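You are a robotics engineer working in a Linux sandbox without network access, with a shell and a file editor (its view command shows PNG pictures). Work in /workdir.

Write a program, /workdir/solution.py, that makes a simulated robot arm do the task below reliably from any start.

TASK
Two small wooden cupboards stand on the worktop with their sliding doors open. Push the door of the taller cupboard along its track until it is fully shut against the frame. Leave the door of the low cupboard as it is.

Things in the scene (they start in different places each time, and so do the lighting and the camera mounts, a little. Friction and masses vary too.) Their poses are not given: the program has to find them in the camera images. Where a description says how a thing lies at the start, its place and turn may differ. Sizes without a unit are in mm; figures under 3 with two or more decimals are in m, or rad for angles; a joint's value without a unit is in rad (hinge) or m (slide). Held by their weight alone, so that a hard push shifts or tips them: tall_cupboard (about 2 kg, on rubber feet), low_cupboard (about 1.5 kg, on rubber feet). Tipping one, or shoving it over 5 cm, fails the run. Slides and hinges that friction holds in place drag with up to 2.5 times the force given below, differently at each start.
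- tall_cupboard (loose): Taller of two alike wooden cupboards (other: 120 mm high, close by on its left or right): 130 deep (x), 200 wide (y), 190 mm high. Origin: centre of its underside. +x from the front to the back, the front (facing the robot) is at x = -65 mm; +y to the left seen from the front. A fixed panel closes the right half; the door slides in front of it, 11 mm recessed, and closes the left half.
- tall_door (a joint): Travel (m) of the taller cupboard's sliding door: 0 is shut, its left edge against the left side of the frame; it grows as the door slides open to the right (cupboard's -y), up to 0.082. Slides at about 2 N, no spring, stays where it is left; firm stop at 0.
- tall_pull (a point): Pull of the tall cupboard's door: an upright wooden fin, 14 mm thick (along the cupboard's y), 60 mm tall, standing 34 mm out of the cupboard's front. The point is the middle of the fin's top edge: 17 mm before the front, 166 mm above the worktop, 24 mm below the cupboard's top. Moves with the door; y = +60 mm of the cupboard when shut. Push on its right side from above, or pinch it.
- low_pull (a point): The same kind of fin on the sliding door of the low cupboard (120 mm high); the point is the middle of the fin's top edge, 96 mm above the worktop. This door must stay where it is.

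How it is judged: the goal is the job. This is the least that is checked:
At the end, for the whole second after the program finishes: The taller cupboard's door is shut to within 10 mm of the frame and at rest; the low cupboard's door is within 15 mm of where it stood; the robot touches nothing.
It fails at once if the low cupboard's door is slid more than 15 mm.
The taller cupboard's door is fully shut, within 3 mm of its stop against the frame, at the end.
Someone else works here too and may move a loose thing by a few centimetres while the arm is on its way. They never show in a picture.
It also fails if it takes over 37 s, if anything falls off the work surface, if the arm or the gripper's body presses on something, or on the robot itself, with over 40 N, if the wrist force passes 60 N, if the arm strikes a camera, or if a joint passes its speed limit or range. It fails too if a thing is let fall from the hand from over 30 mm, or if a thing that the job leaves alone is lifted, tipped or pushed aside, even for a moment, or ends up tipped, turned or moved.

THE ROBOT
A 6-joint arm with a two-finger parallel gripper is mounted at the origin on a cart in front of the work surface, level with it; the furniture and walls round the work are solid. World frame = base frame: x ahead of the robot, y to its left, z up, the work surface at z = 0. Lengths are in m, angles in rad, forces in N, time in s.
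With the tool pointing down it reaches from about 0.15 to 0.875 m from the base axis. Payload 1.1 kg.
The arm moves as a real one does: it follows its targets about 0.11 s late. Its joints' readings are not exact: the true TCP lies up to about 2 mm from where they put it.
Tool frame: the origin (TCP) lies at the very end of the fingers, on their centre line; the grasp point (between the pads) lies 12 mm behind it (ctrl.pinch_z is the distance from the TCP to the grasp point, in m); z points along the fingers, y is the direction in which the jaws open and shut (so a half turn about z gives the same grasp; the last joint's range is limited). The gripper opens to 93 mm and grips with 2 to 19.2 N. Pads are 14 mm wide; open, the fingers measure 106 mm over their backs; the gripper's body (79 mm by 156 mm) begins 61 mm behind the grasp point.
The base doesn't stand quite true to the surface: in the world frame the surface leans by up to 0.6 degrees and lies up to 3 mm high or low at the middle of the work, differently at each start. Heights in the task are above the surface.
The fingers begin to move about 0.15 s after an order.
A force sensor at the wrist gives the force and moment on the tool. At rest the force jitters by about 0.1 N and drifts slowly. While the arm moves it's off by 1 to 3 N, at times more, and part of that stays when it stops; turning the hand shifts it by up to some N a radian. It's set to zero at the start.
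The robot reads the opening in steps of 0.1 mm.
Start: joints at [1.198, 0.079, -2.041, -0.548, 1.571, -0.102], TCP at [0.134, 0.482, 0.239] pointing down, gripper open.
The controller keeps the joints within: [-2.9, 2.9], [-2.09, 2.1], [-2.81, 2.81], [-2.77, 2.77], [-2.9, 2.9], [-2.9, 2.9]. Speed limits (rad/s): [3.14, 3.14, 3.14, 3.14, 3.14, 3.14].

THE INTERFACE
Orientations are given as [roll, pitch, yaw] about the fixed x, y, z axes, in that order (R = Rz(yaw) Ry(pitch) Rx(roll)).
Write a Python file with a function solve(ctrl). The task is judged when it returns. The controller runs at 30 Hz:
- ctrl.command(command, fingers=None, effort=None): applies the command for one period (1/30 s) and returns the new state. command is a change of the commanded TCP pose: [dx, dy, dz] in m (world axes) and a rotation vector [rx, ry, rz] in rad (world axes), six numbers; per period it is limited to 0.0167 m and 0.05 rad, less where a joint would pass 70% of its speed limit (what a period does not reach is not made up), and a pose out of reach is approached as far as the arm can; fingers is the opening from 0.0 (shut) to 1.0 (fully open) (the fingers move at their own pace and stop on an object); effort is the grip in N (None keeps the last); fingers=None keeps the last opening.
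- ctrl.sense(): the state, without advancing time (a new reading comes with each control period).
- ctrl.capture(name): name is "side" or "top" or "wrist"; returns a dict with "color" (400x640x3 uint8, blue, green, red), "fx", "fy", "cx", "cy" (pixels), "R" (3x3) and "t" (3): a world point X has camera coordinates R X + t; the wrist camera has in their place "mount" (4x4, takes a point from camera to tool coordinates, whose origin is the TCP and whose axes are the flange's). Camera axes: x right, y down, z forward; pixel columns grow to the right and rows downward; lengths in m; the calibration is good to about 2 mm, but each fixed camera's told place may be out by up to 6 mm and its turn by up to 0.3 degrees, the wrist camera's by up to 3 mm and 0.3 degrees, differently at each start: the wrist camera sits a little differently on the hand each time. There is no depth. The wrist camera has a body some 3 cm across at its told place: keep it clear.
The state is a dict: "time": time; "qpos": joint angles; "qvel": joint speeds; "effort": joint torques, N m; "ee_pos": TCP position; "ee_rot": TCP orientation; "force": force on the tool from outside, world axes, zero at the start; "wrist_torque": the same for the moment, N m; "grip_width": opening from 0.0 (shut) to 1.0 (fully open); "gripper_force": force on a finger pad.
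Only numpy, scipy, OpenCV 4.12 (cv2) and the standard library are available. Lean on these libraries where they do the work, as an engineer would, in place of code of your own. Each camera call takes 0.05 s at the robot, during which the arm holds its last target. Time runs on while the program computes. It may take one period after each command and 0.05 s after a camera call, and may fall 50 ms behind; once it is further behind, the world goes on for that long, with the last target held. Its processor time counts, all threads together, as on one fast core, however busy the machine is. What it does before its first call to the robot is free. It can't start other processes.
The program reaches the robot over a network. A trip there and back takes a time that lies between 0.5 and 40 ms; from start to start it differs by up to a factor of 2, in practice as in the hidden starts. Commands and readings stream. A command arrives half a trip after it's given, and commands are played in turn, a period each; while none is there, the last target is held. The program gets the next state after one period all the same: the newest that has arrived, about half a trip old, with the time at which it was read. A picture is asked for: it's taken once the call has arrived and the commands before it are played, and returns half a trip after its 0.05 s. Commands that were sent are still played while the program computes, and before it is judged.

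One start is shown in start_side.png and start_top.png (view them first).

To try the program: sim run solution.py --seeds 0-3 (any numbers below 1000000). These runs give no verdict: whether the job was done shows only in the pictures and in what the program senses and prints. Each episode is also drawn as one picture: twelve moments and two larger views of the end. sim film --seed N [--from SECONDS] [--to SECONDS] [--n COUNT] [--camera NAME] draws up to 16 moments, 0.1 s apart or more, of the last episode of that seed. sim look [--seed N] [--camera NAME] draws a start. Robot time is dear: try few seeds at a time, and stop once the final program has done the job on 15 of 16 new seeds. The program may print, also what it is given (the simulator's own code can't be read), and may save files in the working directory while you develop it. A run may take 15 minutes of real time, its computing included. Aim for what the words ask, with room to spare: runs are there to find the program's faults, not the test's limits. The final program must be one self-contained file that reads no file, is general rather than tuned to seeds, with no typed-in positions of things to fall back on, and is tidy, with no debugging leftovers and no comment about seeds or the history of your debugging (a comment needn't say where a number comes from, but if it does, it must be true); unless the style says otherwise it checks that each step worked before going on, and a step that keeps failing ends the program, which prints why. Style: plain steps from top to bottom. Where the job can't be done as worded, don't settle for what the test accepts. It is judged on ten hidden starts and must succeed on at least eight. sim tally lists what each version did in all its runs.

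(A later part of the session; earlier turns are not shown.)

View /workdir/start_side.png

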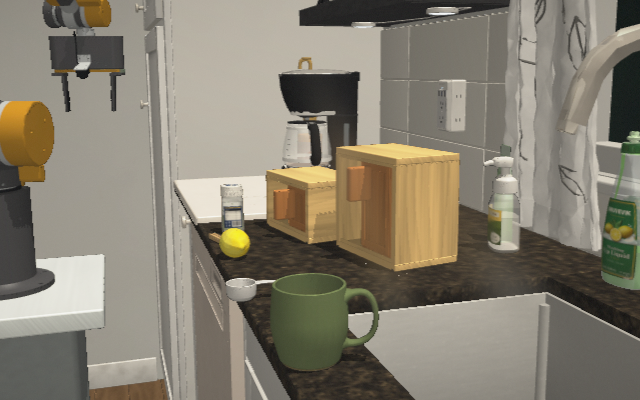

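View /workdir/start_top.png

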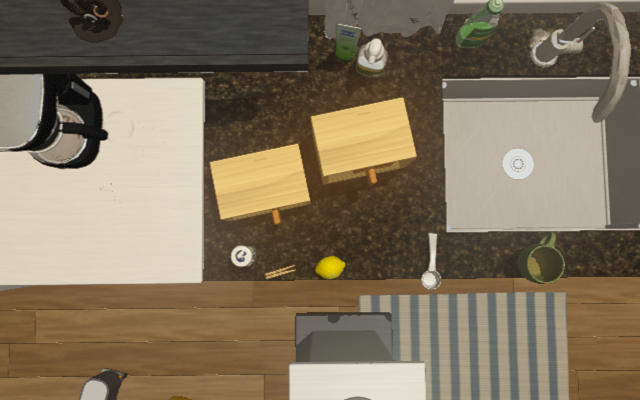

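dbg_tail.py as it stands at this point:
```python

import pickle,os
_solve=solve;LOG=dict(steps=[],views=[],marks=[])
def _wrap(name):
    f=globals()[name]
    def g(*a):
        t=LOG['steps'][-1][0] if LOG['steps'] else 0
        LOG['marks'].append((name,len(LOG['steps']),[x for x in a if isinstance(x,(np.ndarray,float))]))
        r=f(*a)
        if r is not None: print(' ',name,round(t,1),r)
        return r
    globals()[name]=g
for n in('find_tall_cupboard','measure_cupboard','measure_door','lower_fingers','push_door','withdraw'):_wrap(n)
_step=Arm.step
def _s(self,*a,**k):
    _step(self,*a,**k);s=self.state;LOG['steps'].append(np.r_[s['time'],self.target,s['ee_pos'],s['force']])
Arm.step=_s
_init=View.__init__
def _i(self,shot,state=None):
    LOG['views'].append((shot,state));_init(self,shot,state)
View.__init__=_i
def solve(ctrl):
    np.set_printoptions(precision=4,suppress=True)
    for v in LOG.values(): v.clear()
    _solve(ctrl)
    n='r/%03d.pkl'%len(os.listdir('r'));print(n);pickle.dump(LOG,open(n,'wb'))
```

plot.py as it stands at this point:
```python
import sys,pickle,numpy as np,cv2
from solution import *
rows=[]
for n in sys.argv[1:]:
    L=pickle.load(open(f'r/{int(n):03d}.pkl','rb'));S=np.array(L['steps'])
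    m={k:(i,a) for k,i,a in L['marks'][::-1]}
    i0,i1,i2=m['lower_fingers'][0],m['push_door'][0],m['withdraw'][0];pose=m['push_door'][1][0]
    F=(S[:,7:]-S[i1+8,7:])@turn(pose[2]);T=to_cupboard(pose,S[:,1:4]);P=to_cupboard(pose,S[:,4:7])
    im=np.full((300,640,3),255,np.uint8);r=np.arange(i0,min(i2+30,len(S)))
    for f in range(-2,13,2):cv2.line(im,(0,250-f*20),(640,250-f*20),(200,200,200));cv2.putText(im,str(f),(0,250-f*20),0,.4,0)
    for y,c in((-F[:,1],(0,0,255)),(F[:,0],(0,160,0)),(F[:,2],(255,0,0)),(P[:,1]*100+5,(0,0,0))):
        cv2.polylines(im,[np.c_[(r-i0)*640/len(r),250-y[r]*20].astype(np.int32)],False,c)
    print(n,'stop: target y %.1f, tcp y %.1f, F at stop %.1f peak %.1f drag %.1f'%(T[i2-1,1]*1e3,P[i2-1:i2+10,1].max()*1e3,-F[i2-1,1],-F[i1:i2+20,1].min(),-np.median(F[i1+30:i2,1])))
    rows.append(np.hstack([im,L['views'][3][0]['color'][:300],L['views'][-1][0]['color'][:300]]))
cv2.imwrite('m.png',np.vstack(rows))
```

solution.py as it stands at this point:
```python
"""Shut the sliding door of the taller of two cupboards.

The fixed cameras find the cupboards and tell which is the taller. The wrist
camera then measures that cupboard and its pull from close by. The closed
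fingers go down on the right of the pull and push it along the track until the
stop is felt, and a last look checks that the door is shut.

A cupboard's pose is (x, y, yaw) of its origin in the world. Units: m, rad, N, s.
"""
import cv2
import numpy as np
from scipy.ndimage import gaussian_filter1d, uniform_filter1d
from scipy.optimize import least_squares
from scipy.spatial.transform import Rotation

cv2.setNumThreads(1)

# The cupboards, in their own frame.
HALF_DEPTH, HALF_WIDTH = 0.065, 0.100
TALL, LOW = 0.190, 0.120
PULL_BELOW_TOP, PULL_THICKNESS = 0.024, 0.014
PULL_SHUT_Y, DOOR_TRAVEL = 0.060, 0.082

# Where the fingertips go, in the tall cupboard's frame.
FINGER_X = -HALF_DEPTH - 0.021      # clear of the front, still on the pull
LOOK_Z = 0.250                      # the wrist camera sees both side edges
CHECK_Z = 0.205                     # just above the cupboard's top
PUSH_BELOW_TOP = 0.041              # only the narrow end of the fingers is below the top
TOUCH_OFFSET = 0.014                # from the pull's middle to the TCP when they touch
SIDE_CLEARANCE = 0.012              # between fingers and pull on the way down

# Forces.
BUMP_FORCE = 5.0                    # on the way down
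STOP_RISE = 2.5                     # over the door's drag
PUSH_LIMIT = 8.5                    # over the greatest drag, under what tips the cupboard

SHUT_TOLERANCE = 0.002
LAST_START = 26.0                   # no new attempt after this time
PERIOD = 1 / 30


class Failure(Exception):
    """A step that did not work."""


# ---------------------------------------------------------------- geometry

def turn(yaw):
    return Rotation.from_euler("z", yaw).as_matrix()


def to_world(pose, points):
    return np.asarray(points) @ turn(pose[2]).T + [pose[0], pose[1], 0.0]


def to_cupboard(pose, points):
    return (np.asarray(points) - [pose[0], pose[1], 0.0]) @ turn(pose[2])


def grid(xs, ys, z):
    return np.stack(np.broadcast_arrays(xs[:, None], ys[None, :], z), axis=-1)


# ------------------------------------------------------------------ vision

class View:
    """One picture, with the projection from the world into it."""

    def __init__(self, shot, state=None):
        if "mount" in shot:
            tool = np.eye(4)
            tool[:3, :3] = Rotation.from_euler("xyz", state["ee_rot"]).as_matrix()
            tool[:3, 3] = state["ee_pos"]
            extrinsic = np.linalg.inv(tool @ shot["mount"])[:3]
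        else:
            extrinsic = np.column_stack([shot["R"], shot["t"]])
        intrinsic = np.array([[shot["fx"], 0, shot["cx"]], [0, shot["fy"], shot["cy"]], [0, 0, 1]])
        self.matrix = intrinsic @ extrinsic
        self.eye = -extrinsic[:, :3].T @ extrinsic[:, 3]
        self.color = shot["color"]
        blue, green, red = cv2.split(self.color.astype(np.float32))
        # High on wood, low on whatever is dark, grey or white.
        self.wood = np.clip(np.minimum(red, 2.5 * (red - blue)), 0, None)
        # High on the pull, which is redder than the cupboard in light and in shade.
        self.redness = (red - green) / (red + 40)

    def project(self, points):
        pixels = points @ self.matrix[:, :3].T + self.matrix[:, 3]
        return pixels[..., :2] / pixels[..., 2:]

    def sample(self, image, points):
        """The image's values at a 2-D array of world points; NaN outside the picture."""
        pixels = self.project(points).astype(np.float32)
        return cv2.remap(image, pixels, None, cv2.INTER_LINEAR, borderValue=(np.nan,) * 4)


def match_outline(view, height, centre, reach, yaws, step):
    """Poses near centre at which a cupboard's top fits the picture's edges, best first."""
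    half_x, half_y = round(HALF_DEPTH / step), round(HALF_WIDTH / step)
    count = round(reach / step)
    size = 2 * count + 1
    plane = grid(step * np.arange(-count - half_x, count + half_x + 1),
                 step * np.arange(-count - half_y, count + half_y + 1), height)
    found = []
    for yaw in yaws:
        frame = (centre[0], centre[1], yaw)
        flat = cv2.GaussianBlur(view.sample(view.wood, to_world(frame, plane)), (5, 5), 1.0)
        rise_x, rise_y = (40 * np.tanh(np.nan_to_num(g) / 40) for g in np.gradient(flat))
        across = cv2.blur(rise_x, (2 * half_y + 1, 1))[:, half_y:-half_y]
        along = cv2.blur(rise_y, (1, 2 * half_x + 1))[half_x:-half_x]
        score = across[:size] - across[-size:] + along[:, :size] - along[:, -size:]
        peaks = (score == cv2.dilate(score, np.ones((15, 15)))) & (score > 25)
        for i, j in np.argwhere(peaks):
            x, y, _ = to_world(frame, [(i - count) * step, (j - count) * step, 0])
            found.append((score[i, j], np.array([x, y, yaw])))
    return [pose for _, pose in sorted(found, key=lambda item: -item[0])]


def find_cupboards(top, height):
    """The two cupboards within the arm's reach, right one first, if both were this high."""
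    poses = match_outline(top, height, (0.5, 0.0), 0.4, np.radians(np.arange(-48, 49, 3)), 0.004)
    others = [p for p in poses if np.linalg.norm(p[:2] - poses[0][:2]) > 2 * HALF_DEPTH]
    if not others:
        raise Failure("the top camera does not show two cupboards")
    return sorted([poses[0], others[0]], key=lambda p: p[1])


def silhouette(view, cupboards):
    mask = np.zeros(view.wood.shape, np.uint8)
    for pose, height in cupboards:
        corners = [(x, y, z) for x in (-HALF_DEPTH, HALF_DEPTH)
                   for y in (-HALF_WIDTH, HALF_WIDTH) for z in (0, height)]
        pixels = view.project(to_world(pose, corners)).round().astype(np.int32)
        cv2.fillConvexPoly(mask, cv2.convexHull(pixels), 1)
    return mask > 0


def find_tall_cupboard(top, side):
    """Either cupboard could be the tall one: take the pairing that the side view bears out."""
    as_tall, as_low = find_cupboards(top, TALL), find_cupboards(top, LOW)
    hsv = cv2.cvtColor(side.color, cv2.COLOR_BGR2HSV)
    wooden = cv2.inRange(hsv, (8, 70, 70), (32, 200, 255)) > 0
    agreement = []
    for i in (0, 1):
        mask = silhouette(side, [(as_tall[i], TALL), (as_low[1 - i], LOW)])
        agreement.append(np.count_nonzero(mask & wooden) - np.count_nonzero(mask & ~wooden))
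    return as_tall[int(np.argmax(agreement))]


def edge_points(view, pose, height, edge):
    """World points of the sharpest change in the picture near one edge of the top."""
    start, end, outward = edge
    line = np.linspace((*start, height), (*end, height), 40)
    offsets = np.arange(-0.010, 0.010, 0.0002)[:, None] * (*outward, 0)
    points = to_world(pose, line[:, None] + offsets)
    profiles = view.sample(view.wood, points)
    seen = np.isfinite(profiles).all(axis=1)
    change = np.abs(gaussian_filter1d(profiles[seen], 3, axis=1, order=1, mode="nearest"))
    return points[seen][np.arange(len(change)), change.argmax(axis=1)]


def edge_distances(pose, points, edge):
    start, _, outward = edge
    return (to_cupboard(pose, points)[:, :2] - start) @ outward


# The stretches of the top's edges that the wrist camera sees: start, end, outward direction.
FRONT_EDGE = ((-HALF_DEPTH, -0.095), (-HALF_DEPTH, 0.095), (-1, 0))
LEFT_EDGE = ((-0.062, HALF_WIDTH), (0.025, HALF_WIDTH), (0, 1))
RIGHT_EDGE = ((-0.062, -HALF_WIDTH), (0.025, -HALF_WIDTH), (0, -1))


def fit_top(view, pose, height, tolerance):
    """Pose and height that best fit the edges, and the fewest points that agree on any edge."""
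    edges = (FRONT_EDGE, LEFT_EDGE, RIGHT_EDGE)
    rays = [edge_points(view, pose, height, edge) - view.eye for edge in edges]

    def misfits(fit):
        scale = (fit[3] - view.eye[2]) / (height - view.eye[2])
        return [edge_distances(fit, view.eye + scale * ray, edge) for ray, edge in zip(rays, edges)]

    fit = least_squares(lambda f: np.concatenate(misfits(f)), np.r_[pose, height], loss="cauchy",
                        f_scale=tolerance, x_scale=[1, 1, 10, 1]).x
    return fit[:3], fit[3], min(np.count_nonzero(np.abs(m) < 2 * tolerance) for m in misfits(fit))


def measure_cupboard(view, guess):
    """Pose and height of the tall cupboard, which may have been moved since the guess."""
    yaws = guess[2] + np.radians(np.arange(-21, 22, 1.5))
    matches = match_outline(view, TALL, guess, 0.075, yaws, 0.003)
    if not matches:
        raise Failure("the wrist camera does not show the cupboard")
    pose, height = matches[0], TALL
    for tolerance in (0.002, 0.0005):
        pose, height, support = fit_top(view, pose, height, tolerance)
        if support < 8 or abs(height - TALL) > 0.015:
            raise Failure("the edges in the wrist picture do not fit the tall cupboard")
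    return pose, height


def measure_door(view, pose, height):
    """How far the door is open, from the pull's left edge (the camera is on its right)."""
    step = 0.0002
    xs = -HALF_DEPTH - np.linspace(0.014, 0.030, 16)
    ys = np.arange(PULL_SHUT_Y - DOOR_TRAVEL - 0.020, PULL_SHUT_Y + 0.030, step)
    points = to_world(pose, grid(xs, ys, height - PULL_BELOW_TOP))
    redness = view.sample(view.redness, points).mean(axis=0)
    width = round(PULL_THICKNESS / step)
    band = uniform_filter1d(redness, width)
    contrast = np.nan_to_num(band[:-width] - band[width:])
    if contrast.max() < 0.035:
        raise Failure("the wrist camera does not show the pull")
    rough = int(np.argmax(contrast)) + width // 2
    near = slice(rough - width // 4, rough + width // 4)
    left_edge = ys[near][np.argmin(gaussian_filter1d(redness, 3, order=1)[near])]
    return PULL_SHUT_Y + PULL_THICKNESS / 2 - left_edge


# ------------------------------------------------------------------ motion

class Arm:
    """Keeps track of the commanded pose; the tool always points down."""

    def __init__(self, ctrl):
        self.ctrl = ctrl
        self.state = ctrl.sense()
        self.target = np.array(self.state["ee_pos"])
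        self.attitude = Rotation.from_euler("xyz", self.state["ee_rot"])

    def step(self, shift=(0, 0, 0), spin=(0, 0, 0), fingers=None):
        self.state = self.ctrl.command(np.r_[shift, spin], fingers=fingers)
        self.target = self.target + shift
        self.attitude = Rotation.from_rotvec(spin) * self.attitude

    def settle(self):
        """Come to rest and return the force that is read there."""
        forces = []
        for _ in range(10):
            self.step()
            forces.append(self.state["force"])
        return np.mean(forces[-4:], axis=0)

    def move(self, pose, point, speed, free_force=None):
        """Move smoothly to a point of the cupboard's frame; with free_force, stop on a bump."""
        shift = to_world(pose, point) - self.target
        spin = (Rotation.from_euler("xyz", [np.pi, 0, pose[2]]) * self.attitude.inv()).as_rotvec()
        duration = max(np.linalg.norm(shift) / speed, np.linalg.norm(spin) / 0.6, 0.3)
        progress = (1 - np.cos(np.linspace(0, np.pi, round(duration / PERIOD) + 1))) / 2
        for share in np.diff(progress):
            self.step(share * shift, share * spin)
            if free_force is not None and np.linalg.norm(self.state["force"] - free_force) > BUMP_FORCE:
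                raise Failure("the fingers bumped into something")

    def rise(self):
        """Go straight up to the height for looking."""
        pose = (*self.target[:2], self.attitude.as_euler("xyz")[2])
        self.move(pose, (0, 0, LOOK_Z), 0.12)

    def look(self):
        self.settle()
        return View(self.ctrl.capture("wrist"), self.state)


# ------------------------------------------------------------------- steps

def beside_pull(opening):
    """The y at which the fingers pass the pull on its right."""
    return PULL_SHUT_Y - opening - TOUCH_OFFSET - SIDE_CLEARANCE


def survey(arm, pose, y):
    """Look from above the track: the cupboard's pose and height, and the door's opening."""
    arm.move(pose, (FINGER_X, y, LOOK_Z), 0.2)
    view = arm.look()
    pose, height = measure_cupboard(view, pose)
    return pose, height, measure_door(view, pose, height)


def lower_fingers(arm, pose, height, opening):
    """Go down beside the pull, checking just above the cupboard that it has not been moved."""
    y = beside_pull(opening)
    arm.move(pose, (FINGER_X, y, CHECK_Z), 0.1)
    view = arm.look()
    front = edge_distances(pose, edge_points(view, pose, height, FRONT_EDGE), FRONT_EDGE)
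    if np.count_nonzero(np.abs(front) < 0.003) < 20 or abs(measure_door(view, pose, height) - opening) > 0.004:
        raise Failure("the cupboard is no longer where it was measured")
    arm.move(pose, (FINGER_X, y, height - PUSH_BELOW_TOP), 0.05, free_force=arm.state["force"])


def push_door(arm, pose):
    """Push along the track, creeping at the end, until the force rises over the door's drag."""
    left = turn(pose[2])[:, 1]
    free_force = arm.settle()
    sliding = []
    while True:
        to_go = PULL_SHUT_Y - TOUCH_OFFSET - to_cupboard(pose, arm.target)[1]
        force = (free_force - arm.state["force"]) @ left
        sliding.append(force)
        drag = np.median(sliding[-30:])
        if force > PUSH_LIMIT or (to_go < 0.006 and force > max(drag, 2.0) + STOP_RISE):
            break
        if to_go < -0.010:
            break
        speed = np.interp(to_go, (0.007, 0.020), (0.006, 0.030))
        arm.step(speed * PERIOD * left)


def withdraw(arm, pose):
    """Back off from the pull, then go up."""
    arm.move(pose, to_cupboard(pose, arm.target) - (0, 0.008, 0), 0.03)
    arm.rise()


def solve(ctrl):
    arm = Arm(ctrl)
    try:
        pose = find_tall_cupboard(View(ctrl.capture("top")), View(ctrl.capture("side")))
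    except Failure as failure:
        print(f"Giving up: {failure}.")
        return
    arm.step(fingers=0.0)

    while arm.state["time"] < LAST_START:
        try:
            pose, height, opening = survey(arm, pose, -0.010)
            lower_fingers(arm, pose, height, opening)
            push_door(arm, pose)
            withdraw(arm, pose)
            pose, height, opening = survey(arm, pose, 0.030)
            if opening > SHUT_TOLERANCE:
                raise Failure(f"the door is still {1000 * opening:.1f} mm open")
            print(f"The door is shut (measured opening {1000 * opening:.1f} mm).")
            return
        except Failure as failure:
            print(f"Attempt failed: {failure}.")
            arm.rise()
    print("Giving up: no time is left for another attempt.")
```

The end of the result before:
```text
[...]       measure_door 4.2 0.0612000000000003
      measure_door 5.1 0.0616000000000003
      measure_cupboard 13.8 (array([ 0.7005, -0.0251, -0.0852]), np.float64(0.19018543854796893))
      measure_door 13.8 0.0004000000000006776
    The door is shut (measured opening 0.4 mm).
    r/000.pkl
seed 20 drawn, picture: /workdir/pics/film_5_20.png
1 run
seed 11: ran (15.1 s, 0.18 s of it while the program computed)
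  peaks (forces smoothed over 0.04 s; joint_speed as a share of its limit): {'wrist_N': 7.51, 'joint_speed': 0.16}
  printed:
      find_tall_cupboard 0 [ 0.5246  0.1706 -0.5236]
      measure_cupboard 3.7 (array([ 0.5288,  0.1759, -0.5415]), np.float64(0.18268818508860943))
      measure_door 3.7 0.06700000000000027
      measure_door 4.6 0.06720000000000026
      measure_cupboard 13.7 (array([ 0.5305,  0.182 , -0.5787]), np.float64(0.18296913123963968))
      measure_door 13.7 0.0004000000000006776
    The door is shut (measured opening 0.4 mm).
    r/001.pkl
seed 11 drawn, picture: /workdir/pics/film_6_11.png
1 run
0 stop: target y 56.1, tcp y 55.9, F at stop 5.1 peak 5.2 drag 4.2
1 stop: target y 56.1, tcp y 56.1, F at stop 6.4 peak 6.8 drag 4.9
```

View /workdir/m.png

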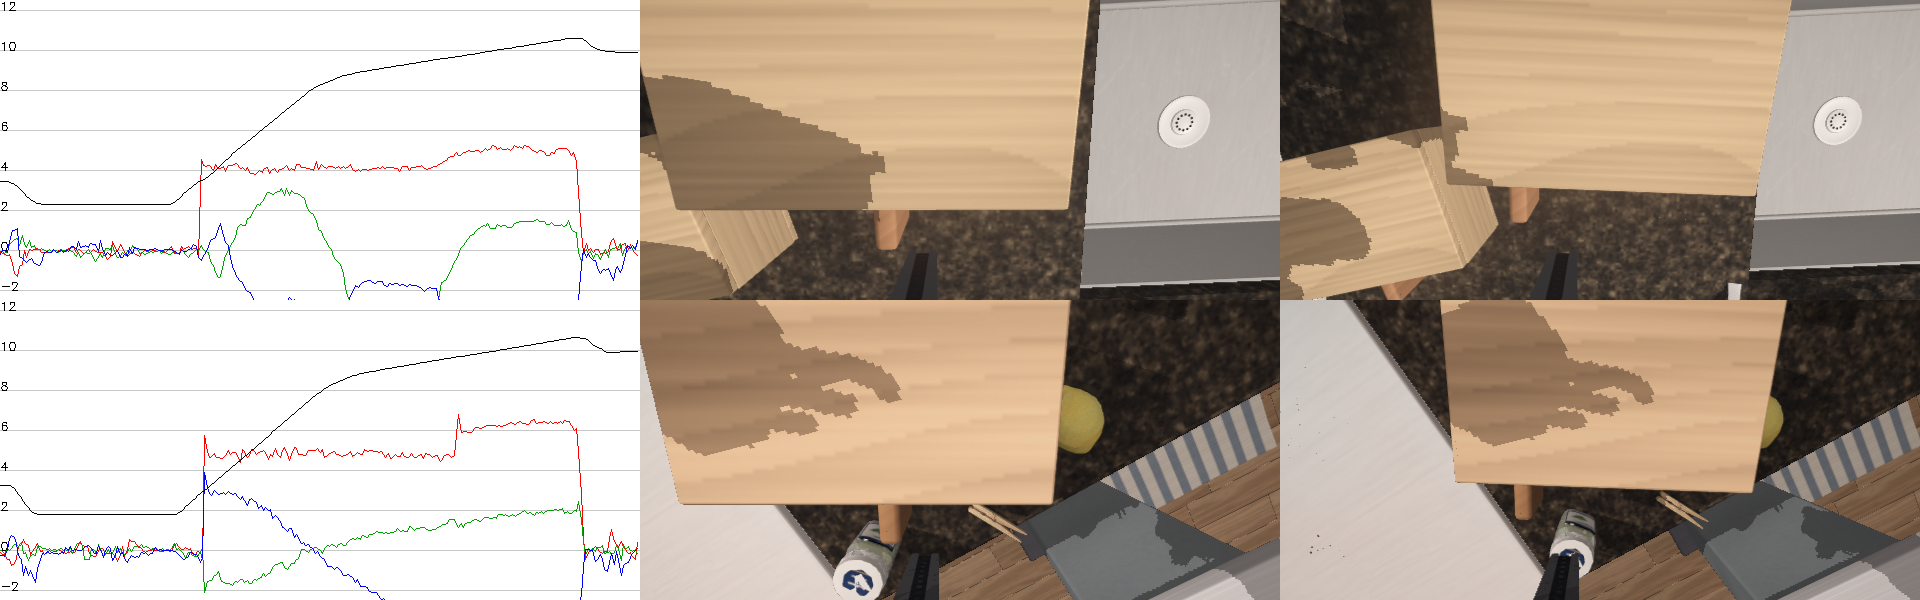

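```bash
cd /workdir; python3 - <<'E'
s=open('solution.py').read()
a=s.index('def push_door');b=s.index('def withdraw')
s=s[:a]+'''def push_step(arm, pose, speed, free_force):
    """One period along the track; returns the TCP's y and the force against it.

    The fingers sink a little as they go. Their friction on the pull then presses the
    cupboard onto its feet, which otherwise slip at little more than the door's drag.
    """
    left = turn(pose[2])[:, 1]
    arm.step((speed * left - (0, 0, SINK_SPEED)) * PERIOD)
    force = (free_force - arm.state["force"]) @ left
    return to_cupboard(pose, arm.state["ee_pos"])[1], force


def touch_pull(arm, pose, opening, free_force):
    """Close in on the pull; returns the TCP's y at the touch."""
    expected = PULL_SHUT_Y - opening - TOUCH_OFFSET
    for _ in range(round((SIDE_CLEARANCE + 0.010) / (TOUCH_SPEED * PERIOD))):
        y, force = push_step(arm, pose, TOUCH_SPEED, free_force)
        if force > PUSH_LIMIT:
            raise Failure("the fingers met something other than a free door")
        if force > TOUCH_FORCE and y > expected - 0.007:
            return y
    raise Failure("the fingers did not meet the pull")


def push_door(arm, pose, shut_y, free_force):
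    """Push until the stop is felt or just passed, creeping over the last millimetres."""
    forces = []
    while (to_go := shut_y - to_cupboard(pose, arm.target)[1]) > -OVERTRAVEL:
        speed = np.interp(to_go, (0.002, 0.012), (CREEP_SPEED, PUSH_SPEED))
        y, force = push_step(arm, pose, speed, free_force)
        forces.append(force)
        if y > shut_y - 0.002 and len(forces) > 15 and force > np.median(forces[-30:]) + STOP_RISE:
            return
        if force > PUSH_LIMIT:
            raise Failure("the door jammed before its stop")


'''+s[b:]
s=s.replace('''            push_door(arm, pose)
''','''            free_force = arm.settle()
            touch_y = touch_pull(arm, pose, opening, free_force)
            push_door(arm, pose, touch_y + opening, free_force)
''')
s=s.replace("PUSH_BELOW_TOP = 0.041 ","PUSH_BELOW_TOP = 0.035 ")
s=s.replace('''
# Forces.
''','''OVERTRAVEL = 0.002                  # past the expected stop, if it is not felt

# Speeds along the track, and downwards meanwhile.
TOUCH_SPEED, PUSH_SPEED, CREEP_SPEED, SINK_SPEED = 0.012, 0.030, 0.004, 0.0015

# Forces.
''').replace("STOP_RISE = 2.5                     # over","TOUCH_FORCE = 1.2                   # under the door's least drag\nSTOP_RISE = 1.0                     # over")
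open('solution.py','w').write(s)
E
sed -i "s/'push_door','withdraw'/'touch_pull','push_door','withdraw'/" dbg_tail.py
sed -i "s/m\['push_door'\]/m['touch_pull']/g; s/S\[i1+8,7:\]/S[i1-4:i1,7:].mean(0)/; s/S\[i1+30:i2/S[i1+50:i2/;s/F\[i1+30:i2/F[i1+50:i2/" plot.py
cat solution.py dbg_tail.py > dbg.py; sim run dbg.py --seeds 20; sim run dbg.py --seeds 1-3;  python3 plot.py 2 3 4 5
```

View /workdir/m.png

```text
seed 20: ran (13.6 s, 0.17 s of it while the program computed)
  peaks (forces smoothed over 0.04 s; joint_speed as a share of its limit): {'wrist_N': 8.37, 'joint_speed': 0.23}
  printed:
      find_tall_cupboard 0 [ 0.7023 -0.0386 -0.0524]
      measure_cupboard 4.2 (array([ 0.7016, -0.0321, -0.045 ]), np.float64(0.1907961334231965))
      measure_door 4.2 0.0612000000000003
      measure_door 5.1 0.0616000000000003
      touch_pull 6.5 -0.015254508812615175
      measure_cupboard 12.2 (array([ 0.7014, -0.0322, -0.0426]), np.float64(0.1901149886972682))
      measure_door 12.2 0.00020000000000067186
    The door is shut (measured opening 0.2 mm).
    r/002.pkl
seed 20 drawn, picture: /workdir/pics/film_7_20.png
1 run
seed 1: ran (12.46 s, 0.17 s of it while the program computed)
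  peaks (forces smoothed over 0.04 s; joint_speed as a share of its limit): {'wrist_N': 8.21, 'joint_speed': 0.25}
  printed:
      find_tall_cupboard 0 [ 0.604 -0.008  0.   ]
      measure_cupboard 3.8 (array([ 0.6037, -0.0111, -0.0139]), np.float64(0.187801999857002))
      measure_door 3.8 0.046200000000000394
      measure_door 4.7 0.04660000000000039
      touch_pull 6.1 -0.002642094903330602
      measure_cupboard 11.1 (array([ 0.6039, -0.0112, -0.0139]), np.float64(0.18730443489672946))
      measure_door 11.1 0.00020000000000067186
    The door is shut (measured opening 0.2 mm).
    r/003.pkl
seed 2: ran (12.99 s, 0.12 s of it while the program computed)
  peaks (forces smoothed over 0.04 s; joint_speed as a share of its limit): {'wrist_N': 11.04, 'joint_speed': 0.25}
  printed:
      find_tall_cupboard 0 [ 0.5065  0.0999 -0.1047]
      measure_cupboard 3.0 (array([ 0.4965,  0.0986, -0.1271]), np.float64(0.18695943452983352))
      measure_door 3.0 0.06820000000000026
      measure_door 4.0 0.06860000000000026
      touch_pull 5.4 -0.021979751016766226
      measure_cupboard 11.6 (array([ 0.4964,  0.0984, -0.1297]), np.float64(0.1866727803639374))
      measure_door 11.6 0.00020000000000067186
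    The door is shut (measured opening 0.2 mm).
    r/004.pkl
seed 3: ran (13.17 s, 0.14 s of it while the program computed)
  peaks (forces smoothed over 0.04 s; joint_speed as a share of its limit): {'wrist_N': 9.95, 'joint_speed': 0.28}
  printed:
      find_tall_cupboard 0 [ 0.547  -0.0871 -0.2618]
      measure_cupboard 3.9 (array([ 0.5476, -0.081 , -0.263 ]), np.float64(0.18615429796419664))
      measure_door 3.9 0.04960000000000037
      measure_door 4.7 0.05000000000000037
      touch_pull 6.2 -0.00366482011345061
      measure_cupboard 11.8 (array([ 0.5474, -0.0811, -0.2643]), np.float64(0.1853646325395021))
      measure_door 11.8 0.0004000000000006776
    The door is shut (measured opening 0.4 mm).
    r/005.pkl
seed 1 drawn, picture: /workdir/pics/film_10_1.png
seed 2 drawn, picture: /workdir/pics/film_10_2.png
seed 3 drawn, picture: /workdir/pics/film_10_3.png
3 run
2 stop: target y 46.0, tcp y 45.4, F at stop 5.2 peak 5.7 drag 4.2
3 stop: target y 43.4, tcp y 43.3, F at stop 4.7 peak 5.2 drag 3.5
4 stop: target y 47.0, tcp y 46.0, F at stop 6.1 peak 7.2 drag 4.7
5 stop: target y 47.1, tcp y 45.4, F at stop 6.1 peak 6.5 drag 5.0
```

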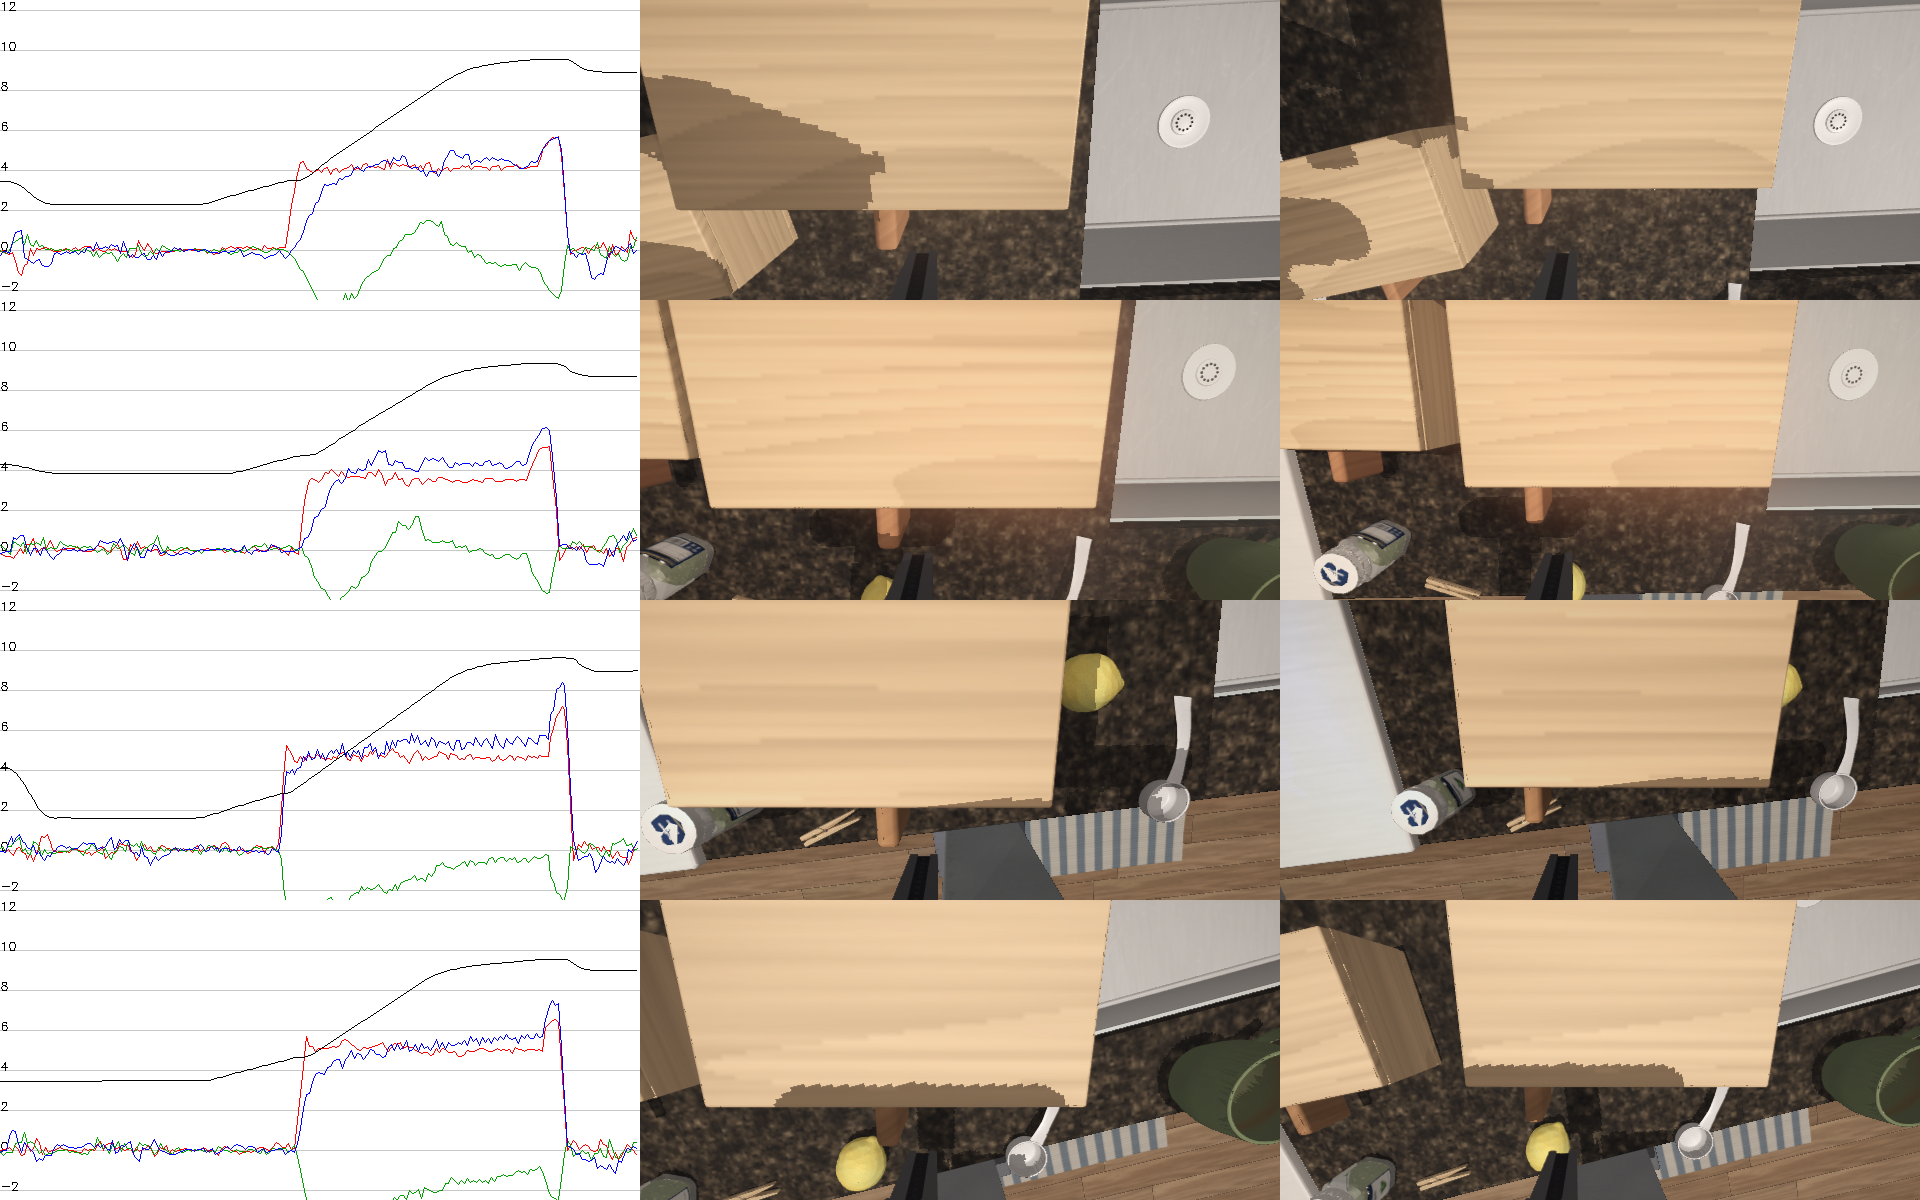

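```bash
cd /workdir; cat > t3.py <<'E'
from solution import *
import pickle,glob
np.set_printoptions(precision=3,suppress=True)
rows=[]
for f in sorted(glob.glob('r/*.pkl'))[1:]:
    L=pickle.load(open(f,'rb'));g=find_tall_cupboard(View(L['views'][0][0]),View(L['views'][1][0]))
    v=View(*L['views'][2]);p,h=measure_cupboard(v,g);o=measure_door(v,p,h)
    pts=to_world(p,grid(-.065-np.linspace(.014,.03,16),.06-o+np.linspace(-.005,.005,10),h-.024))
    b=cv2.blur(v.redness,(15,15))
    print(f,v.sample(v.redness,pts).mean(),v.sample(v.color.astype('f4'),pts).mean((0,1)),np.percentile(b[260:],[90,99]),np.percentile(b[:150],[50,99]))
    rows.append(np.hstack([v.color,np.dstack([(v.redness*800).clip(0,255).astype('u1')]*3)]))
cv2.imwrite('m.png',np.vstack(rows[:4]))
E
python3 t3.py
```

View /workdir/m.png

```text
r/001.pkl 0.23622394 [ 81.426 117.464 166.114] [0.169 0.181] [0.137 0.174]
r/002.pkl 0.22557345 [ 98.793 135.662 186.772] [0.128 0.168] [0.124 0.147]
r/003.pkl 0.25285375 [ 95.    134.941 194.108] [0.177 0.183] [0.138 0.188]
r/004.pkl 0.22758123 [ 83.814 122.124 169.839] [0.168 0.175] [0.115 0.139]
r/005.pkl 0.20488147 [44.496 63.222 89.829] [0.169 0.171] [0.117 0.144]
```

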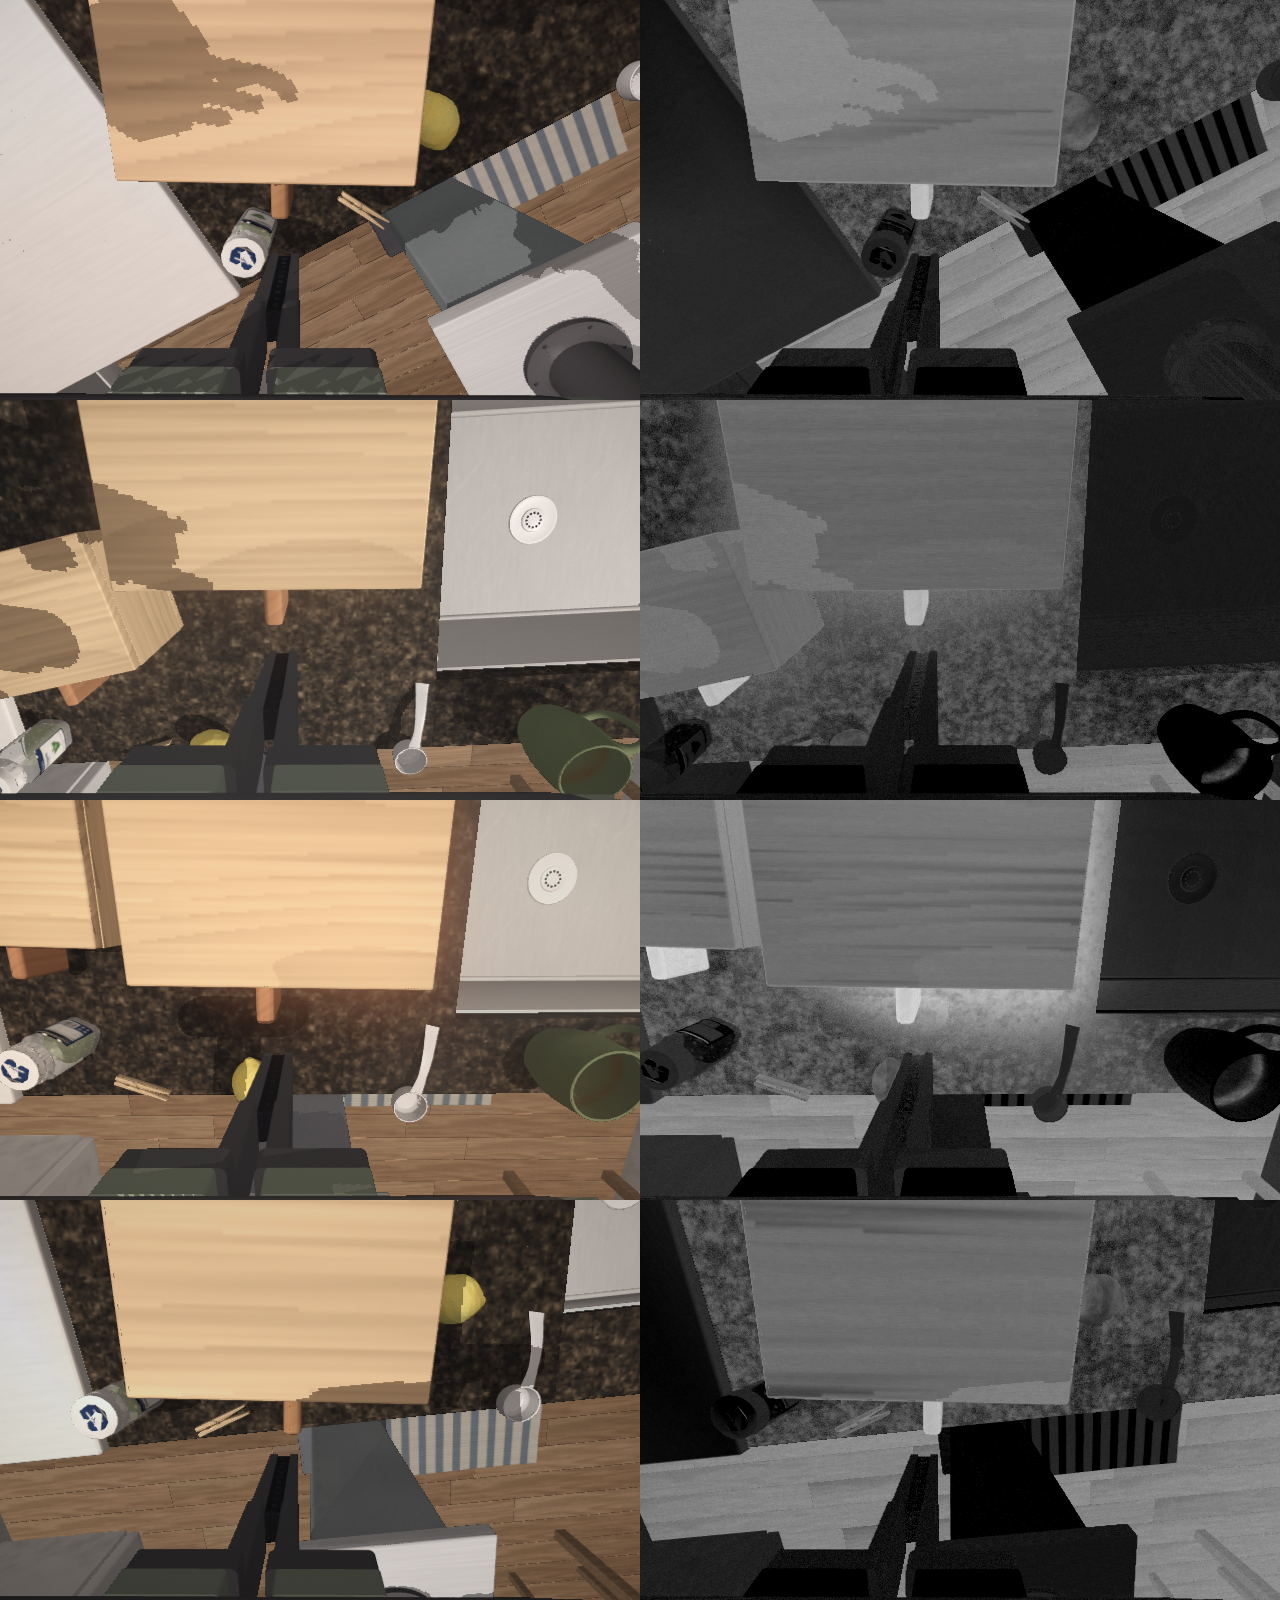

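```bash
cd /workdir; python3 - <<'E'
s=open('solution.py').read()
a=s.index('def measure_door');b=s.index('# ------------------------------------------------------------------ motion')
s=s[:a]+'''def measure_door(view, pose, height):
    """How far the door is open, from the pull's left edge (the camera is on its right).

    The pull is a red bar with a straight left edge, which ends where its tip should be.
    """
    step = 0.0002
    ys = np.arange(PULL_SHUT_Y - DOOR_TRAVEL - 0.015, PULL_SHUT_Y + 0.015, step)

    def profile(image, near, far):
        xs = -HALF_DEPTH - PULL_LENGTH + np.linspace(near, far, 12)
        points = to_world(pose, grid(xs, ys, height - PULL_BELOW_TOP))
        return np.nan_to_num(view.sample(image, points).mean(axis=0))

    def on_the_right(values):
        width = round(PULL_THICKNESS / step)
        return np.roll(median_filter(values, width), width // 2)

    color = view.color.astype(np.float32)
    edge = np.linalg.norm(gaussian_filter1d(profile(color, 0.020, 0.004), 3, axis=0, order=1), axis=1)
    tip = on_the_right(np.linalg.norm(profile(color, 0.005, 0.002) - profile(color, -0.002, -0.005), axis=1))
    red = on_the_right(profile(view.redness, 0.020, 0.004))
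    score = edge * tip * (red > red.max() - 0.04)
    best = int(np.argmax(score))
    #DBG
    if score[best] < 15:
        raise Lost("the wrist camera does not show the pull")
    return PULL_SHUT_Y + PULL_THICKNESS / 2 - ys[best]


'''+s[b:]
s=s.replace("gaussian_filter1d, uniform_filter1d","gaussian_filter1d, median_filter")
s=s.replace("PULL_BELOW_TOP, PULL_THICKNESS = 0.024, 0.014","PULL_BELOW_TOP, PULL_THICKNESS, PULL_LENGTH = 0.024, 0.014, 0.034")
s=s.replace('''did not work."""
''','''did not work."""


class Lost(Failure):
    """The pictures do not show what was expected: the search has to start afresh."""
''')
s=s.replace('raise Failure("the top camera','raise Lost("the top camera')
a=s.index('def measure_cupboard');b=s.index('def measure_door')
s=s[:a]+'''def track_cupboard(view, guess):
    """Rough pose of the tall cupboard, which may have been moved since the guess."""
    yaws = guess[2] + np.radians(np.arange(-21, 22, 1.5))
    matches = match_outline(view, TALL, guess, 0.075, yaws, 0.003)
    if not matches:
        raise Lost("the wrist camera does not show the cupboard")
    return matches[0]


def measure_cupboard(view, pose):
    """Exact pose and height of the tall cupboard, from its rough pose."""
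    height = TALL
    for tolerance in (0.002, 0.0005):
        pose, height, support = fit_top(view, pose, height, tolerance)
        if support < 8 or abs(height - TALL) > 0.015:
            raise Lost("the edges in the wrist picture do not fit the tall cupboard")
    return pose, height


'''+s[b:]
a=s.index('def beside_pull');b=s.index('    arm.move(pose, (FINGER_X, y, CHECK_Z)')
s=s[:a]+'''def search(arm):
    """Find the tall cupboard with the fixed cameras, from the start, where the arm hides nothing."""
    if np.linalg.norm(arm.target[:2] - arm.home[:2]) > 0.01:
        arm.move(arm.home, (0, 0, LOOK_Z), 0.25)
    return find_tall_cupboard(View(arm.ctrl.capture("top")), View(arm.ctrl.capture("side")))


def survey(arm, pose):
    """Look from above the middle of the front: the cupboard's pose and height, the door's opening."""
    for _ in range(3):
        arm.move(pose, (FINGER_X, 0, LOOK_Z), 0.2)
        view = arm.look()
        expected, pose = pose, track_cupboard(view, pose)
        if np.linalg.norm(pose[:2] - expected[:2]) < 0.012 and abs(pose[2] - expected[2]) < 0.1:
            pose, height = measure_cupboard(view, pose)
            return pose, height, measure_door(view, pose, height)
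    raise Lost("the cupboard is somewhere else at every look")


def lower_fingers(arm, pose, height, opening):
    """Go down on the pull's right, checking just above the cupboard that it has not been moved."""
    y = PULL_SHUT_Y - opening - TOUCH_OFFSET - SIDE_CLEARANCE
'''+s[b:]
s=s.replace('''    if np.count_nonzero(np.abs(front) < 0.003) < 20 or abs(measure_door(view, pose, height) - opening) > 0.004:
''','''    front_stayed = np.count_nonzero(np.abs(front) < 0.003) >= 20
    if not front_stayed or abs(measure_door(view, pose, height) - opening) > 0.004:
''')
s=s.replace('''self.state["ee_rot"])

    def step''','''self.state["ee_rot"])
        self.home = self.place()

    def place(self):
        """The commanded x, y and yaw."""
        return np.r_[self.target[:2], self.attitude.as_euler("xyz")[2]]

    def step''').replace('''        pose = (*self.target[:2], self.attitude.as_euler("xyz")[2])
        self.move(pose, (0''','''        self.move(self.place(), (0''')
a=s.index('def withdraw')
s=s[:a]+'''def shut_door(arm, pose, height, opening):
    """Go down, find the pull by touch, push it home and let go of it."""
    lower_fingers(arm, pose, height, opening)
    free_force = arm.settle()
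    try:
        touch_y = touch_pull(arm, pose, opening, free_force)
        push_door(arm, pose, touch_y + opening, free_force)
    finally:
        arm.move(pose, to_cupboard(pose, arm.target) - (0, 0.008, 0), 0.03)


def solve(ctrl):
    arm = Arm(ctrl)
    arm.step(fingers=0.0)
    pose = None
    while arm.state["time"] < LAST_SURVEY:
        try:
            if pose is None:
                if arm.state["time"] > LAST_SEARCH:
                    break
                pose = search(arm)
            pose, height, opening = survey(arm, pose)
            if opening < SHUT_TOLERANCE:
                print(f"The door is shut (measured opening {1000 * opening:.1f} mm).")
                return
            print(f"The door is {1000 * opening:.1f} mm open.")
            if arm.state["time"] > LAST_PUSH:
                break
            shut_door(arm, pose, height, opening)
        except Failure as failure:
            print(f"Step failed: {failure}.")
            if isinstance(failure, Lost):
                pose = None
        arm.rise()
    print("Giving up: the door was not seen shut, and no time is left for another attempt.")
'''
s=s.replace('''LAST_START = 26.0                   # no new attempt after this time
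''','''
# The latest times at which these steps may begin and still end within the time allowed.
LAST_SEARCH, LAST_PUSH, LAST_SURVEY = 20.0, 25.0, 32.0
''')
open('solution.py','w').write(s)
E
cat > t4.py <<'E'
import pickle,glob
src=open('solution.py').read().replace("#DBG","o=score.copy();o[max(0,best-15):best+15]=0;print('   score %.0f next %.0f'%(score[best],o.max()),end=' ')")
exec(src)
import sys
np.set_printoptions(precision=4,suppress=True)
for f in sorted(glob.glob('r/*.pkl'))[int(sys.argv[1]):]:
    L=pickle.load(open(f,'rb'));p=find_tall_cupboard(View(L['views'][0][0]),View(L['views'][1][0]));print(f,end='')
    for w in L['views'][2:]:
        if w[1] is None: continue
        v=View(*w)
        try:
            if w[1]['ee_pos'][2]>.23: p=track_cupboard(v,p);p,h=measure_cupboard(v,p)
            print('%.1f'%(1e3*measure_door(v,p,h)),end='')
        except Failure as e: print(e,end='')
    print()
E
python3 t4.py 0
```

```text
r/000.pkl   score 825 next 153 62.4   score 856 next 219 62.2   score 1041 next 185 1.2
r/001.pkl   score 2283 next 180 67.2   score 1051 next 119 67.4   score 2275 next 219 0.6
r/002.pkl   score 825 next 153 62.4   score 856 next 219 62.2   score 982 next 233 0.8
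r/003.pkl   score 2274 next 218 46.6   score 1196 next 62 46.8   score 2582 next 199 0.4
r/004.pkl   score 1024 next 39 68.6   score 931 next 57 68.8   score 1885 next 423 0.6
r/005.pkl   score 182 next 35 49.6   score 57 next 37 50.0   score 194 next 15 0.4
```

```bash
cd /workdir; sed -i 's/    color = view.color.astype(np.float32)/    color = np.dstack([view.color, 800 * view.redness])/' solution.py; python3 t4.py 0
```

```text
r/000.pkl   score 1589 next 524 61.4   score 1866 next 422 61.8   score 1832 next 440 0.6
r/001.pkl   score 4476 next 335 67.2   score 4101 next 222 67.2   score 3589 next 232 0.6
r/002.pkl   score 1589 next 524 61.4   score 1866 next 422 61.8   score 1745 next 442 0.4
r/003.pkl   score 2836 next 267 46.6   score 2606 next 154 46.6   score 3210 next 240 0.4
r/004.pkl   score 1569 next 56 68.4   score 1385 next 105 68.8   score 3052 next 528 0.6
r/005.pkl   score 1184 next 94 49.6   score 1226 next 160 50.0   score 1384 next 97 0.4
```

```bash
cd /workdir; sed -i '/#DBG/d; s/score\[best\] < 15:/score[best] < 250:/' solution.py
sed -i "s/,'withdraw'//" dbg_tail.py
mk(){ (cat solution.py; echo "$1"; cat dbg_tail.py) > dbg.py; }
mk "
_f=find_tall_cupboard
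def find_tall_cupboard(a,b): return _f(a,b)+[-0.04,-0.035,0.15]
_p=push_door;_n=[]
def push_door(arm,pose,y,f):
    _n.append(1);_p(arm,pose,y-(0.007 if len(_n)==1 else 0),f)
"; sim run dbg.py --seeds 9
mk "
_f=find_tall_cupboard;_n=[]
def find_tall_cupboard(a,b):
    _n.append(1);t=_f(a,b)
    if len(_n)>1: return t+[0.04,0.03,-0.1]
    return max(find_cupboards(a,TALL),key=lambda p:abs(p[1]-t[1]))
"; sim run dbg.py --seeds 16
```

```text
seed 9: ran (20.62 s, 0.19 s of it while the program computed)
  peaks (forces smoothed over 0.04 s; joint_speed as a share of its limit): {'wrist_N': 7.54, 'joint_speed': 0.33}
  printed:
      find_tall_cupboard 0.0 [ 0.5418 -0.0544  0.3594]
      measure_cupboard 4.6 (array([ 0.5769, -0.0216,  0.2087]), np.float64(0.188409365280158))
      measure_door 4.6 0.06100000000000027
    The door is 61.0 mm open.
      measure_door 5.5 0.06120000000000027
      touch_pull 7.0 -0.013559099615894596
      measure_cupboard 13.1 (array([ 0.5769, -0.0216,  0.2095]), np.float64(0.1884344298645929))
      measure_door 13.1 0.005000000000000615
    The door is 5.0 mm open.
      measure_door 14.0 0.005000000000000615
      touch_pull 15.5 0.04258134638405657
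      measure_cupboard 19.3 (array([ 0.5768, -0.0216,  0.2087]), np.float64(0.18841710801726766))
      measure_door 19.3 0.0008000000000006335
    The door is shut (measured opening 0.8 mm).
    r/006.pkl
seed 9 drawn, picture: /workdir/pics/film_11_9.png
1 run
seed 16: ran (21.59 s, 0.49 s of it while the program computed)
  peaks (forces smoothed over 0.04 s; joint_speed as a share of its limit): {'wrist_N': 8.85, 'joint_speed': 0.27}
  printed:
      find_tall_cupboard 0.0 [0.5848 0.179  0.3142]
    Step failed: the edges in the wrist picture do not fit the tall cupboard.
      find_tall_cupboard 6.4 [ 0.7326 -0.061   0.0571]
      measure_cupboard 11.6 (array([ 0.6933, -0.0856,  0.178 ]), np.float64(0.1921127803882266))
      measure_door 11.6 0.0738000000000002
    The door is 73.8 mm open.
      measure_door 12.6 0.07400000000000019
      touch_pull 13.9 -0.028078965380534157
      measure_cupboard 20.2 (array([ 0.6932, -0.0856,  0.1783]), np.float64(0.19203552301891616))
      measure_door 20.2 0.0010000000000006393
    The door is shut (measured opening 1.0 mm).
    r/007.pkl
seed 16 drawn, picture: /workdir/pics/film_12_16.png
1 run
```

```bash
cd /workdir; python3 - <<'E'
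import pickle
from solution import *
np.set_printoptions(precision=1,suppress=True,linewidth=200)
for n in(6,7):
    L=pickle.load(open(f'r/{n:03d}.pkl','rb'));S=np.array(L['steps'])
    k,i,a=[m for m in L['marks'] if m[0]=='push_door'][-1];pose,sy,f0=a
    y=(to_cupboard(pose,S[i:,4:7])[:,1]-sy)*1e3;F=(f0-S[i:,7:])@turn(pose[2])[:,1]
    j=np.argmax(y);print(y[j-20:j+4]);print(F[j-20:j+4])
E
python3 t4.py 6
```

View /workdir/pics/film_12_16.png

```text
[-4.1 -3.8 -3.5 -3.2 -3.  -2.7 -2.5 -2.3 -2.1 -1.9 -1.7 -1.5 -1.3 -1.2 -1.  -0.8 -0.7 -0.6 -0.6 -0.6 -0.6 -0.6 -0.6 -0.6]
[3.9 4.  3.9 3.9 3.8 3.9 3.8 4.  3.8 3.8 3.9 3.8 4.  3.8 3.9 3.8 3.9 4.8 5.3 5.5 5.6 5.5 5.4 3.8]
[-3.1 -2.9 -2.8 -2.6 -2.5 -2.3 -2.2 -2.1 -2.  -1.8 -1.7 -1.5 -1.4 -1.3 -1.2 -1.  -0.9 -0.8 -0.6 -0.6 -0.6 -0.6 -0.6 -0.6]
[4.7 4.6 4.7 4.7 4.7 4.8 4.8 4.6 4.8 4.7 4.7 4.9 4.9 4.8 4.8 4.9 4.7 4.7 5.1 5.7 5.8 5.8 5.9 5.8]
r/006.pkl61.261.061.25.05.00.8
r/007.pklthe wrist camera does not show the cupboardthe wrist camera does not show the cupboard73.273.874.01.0
```

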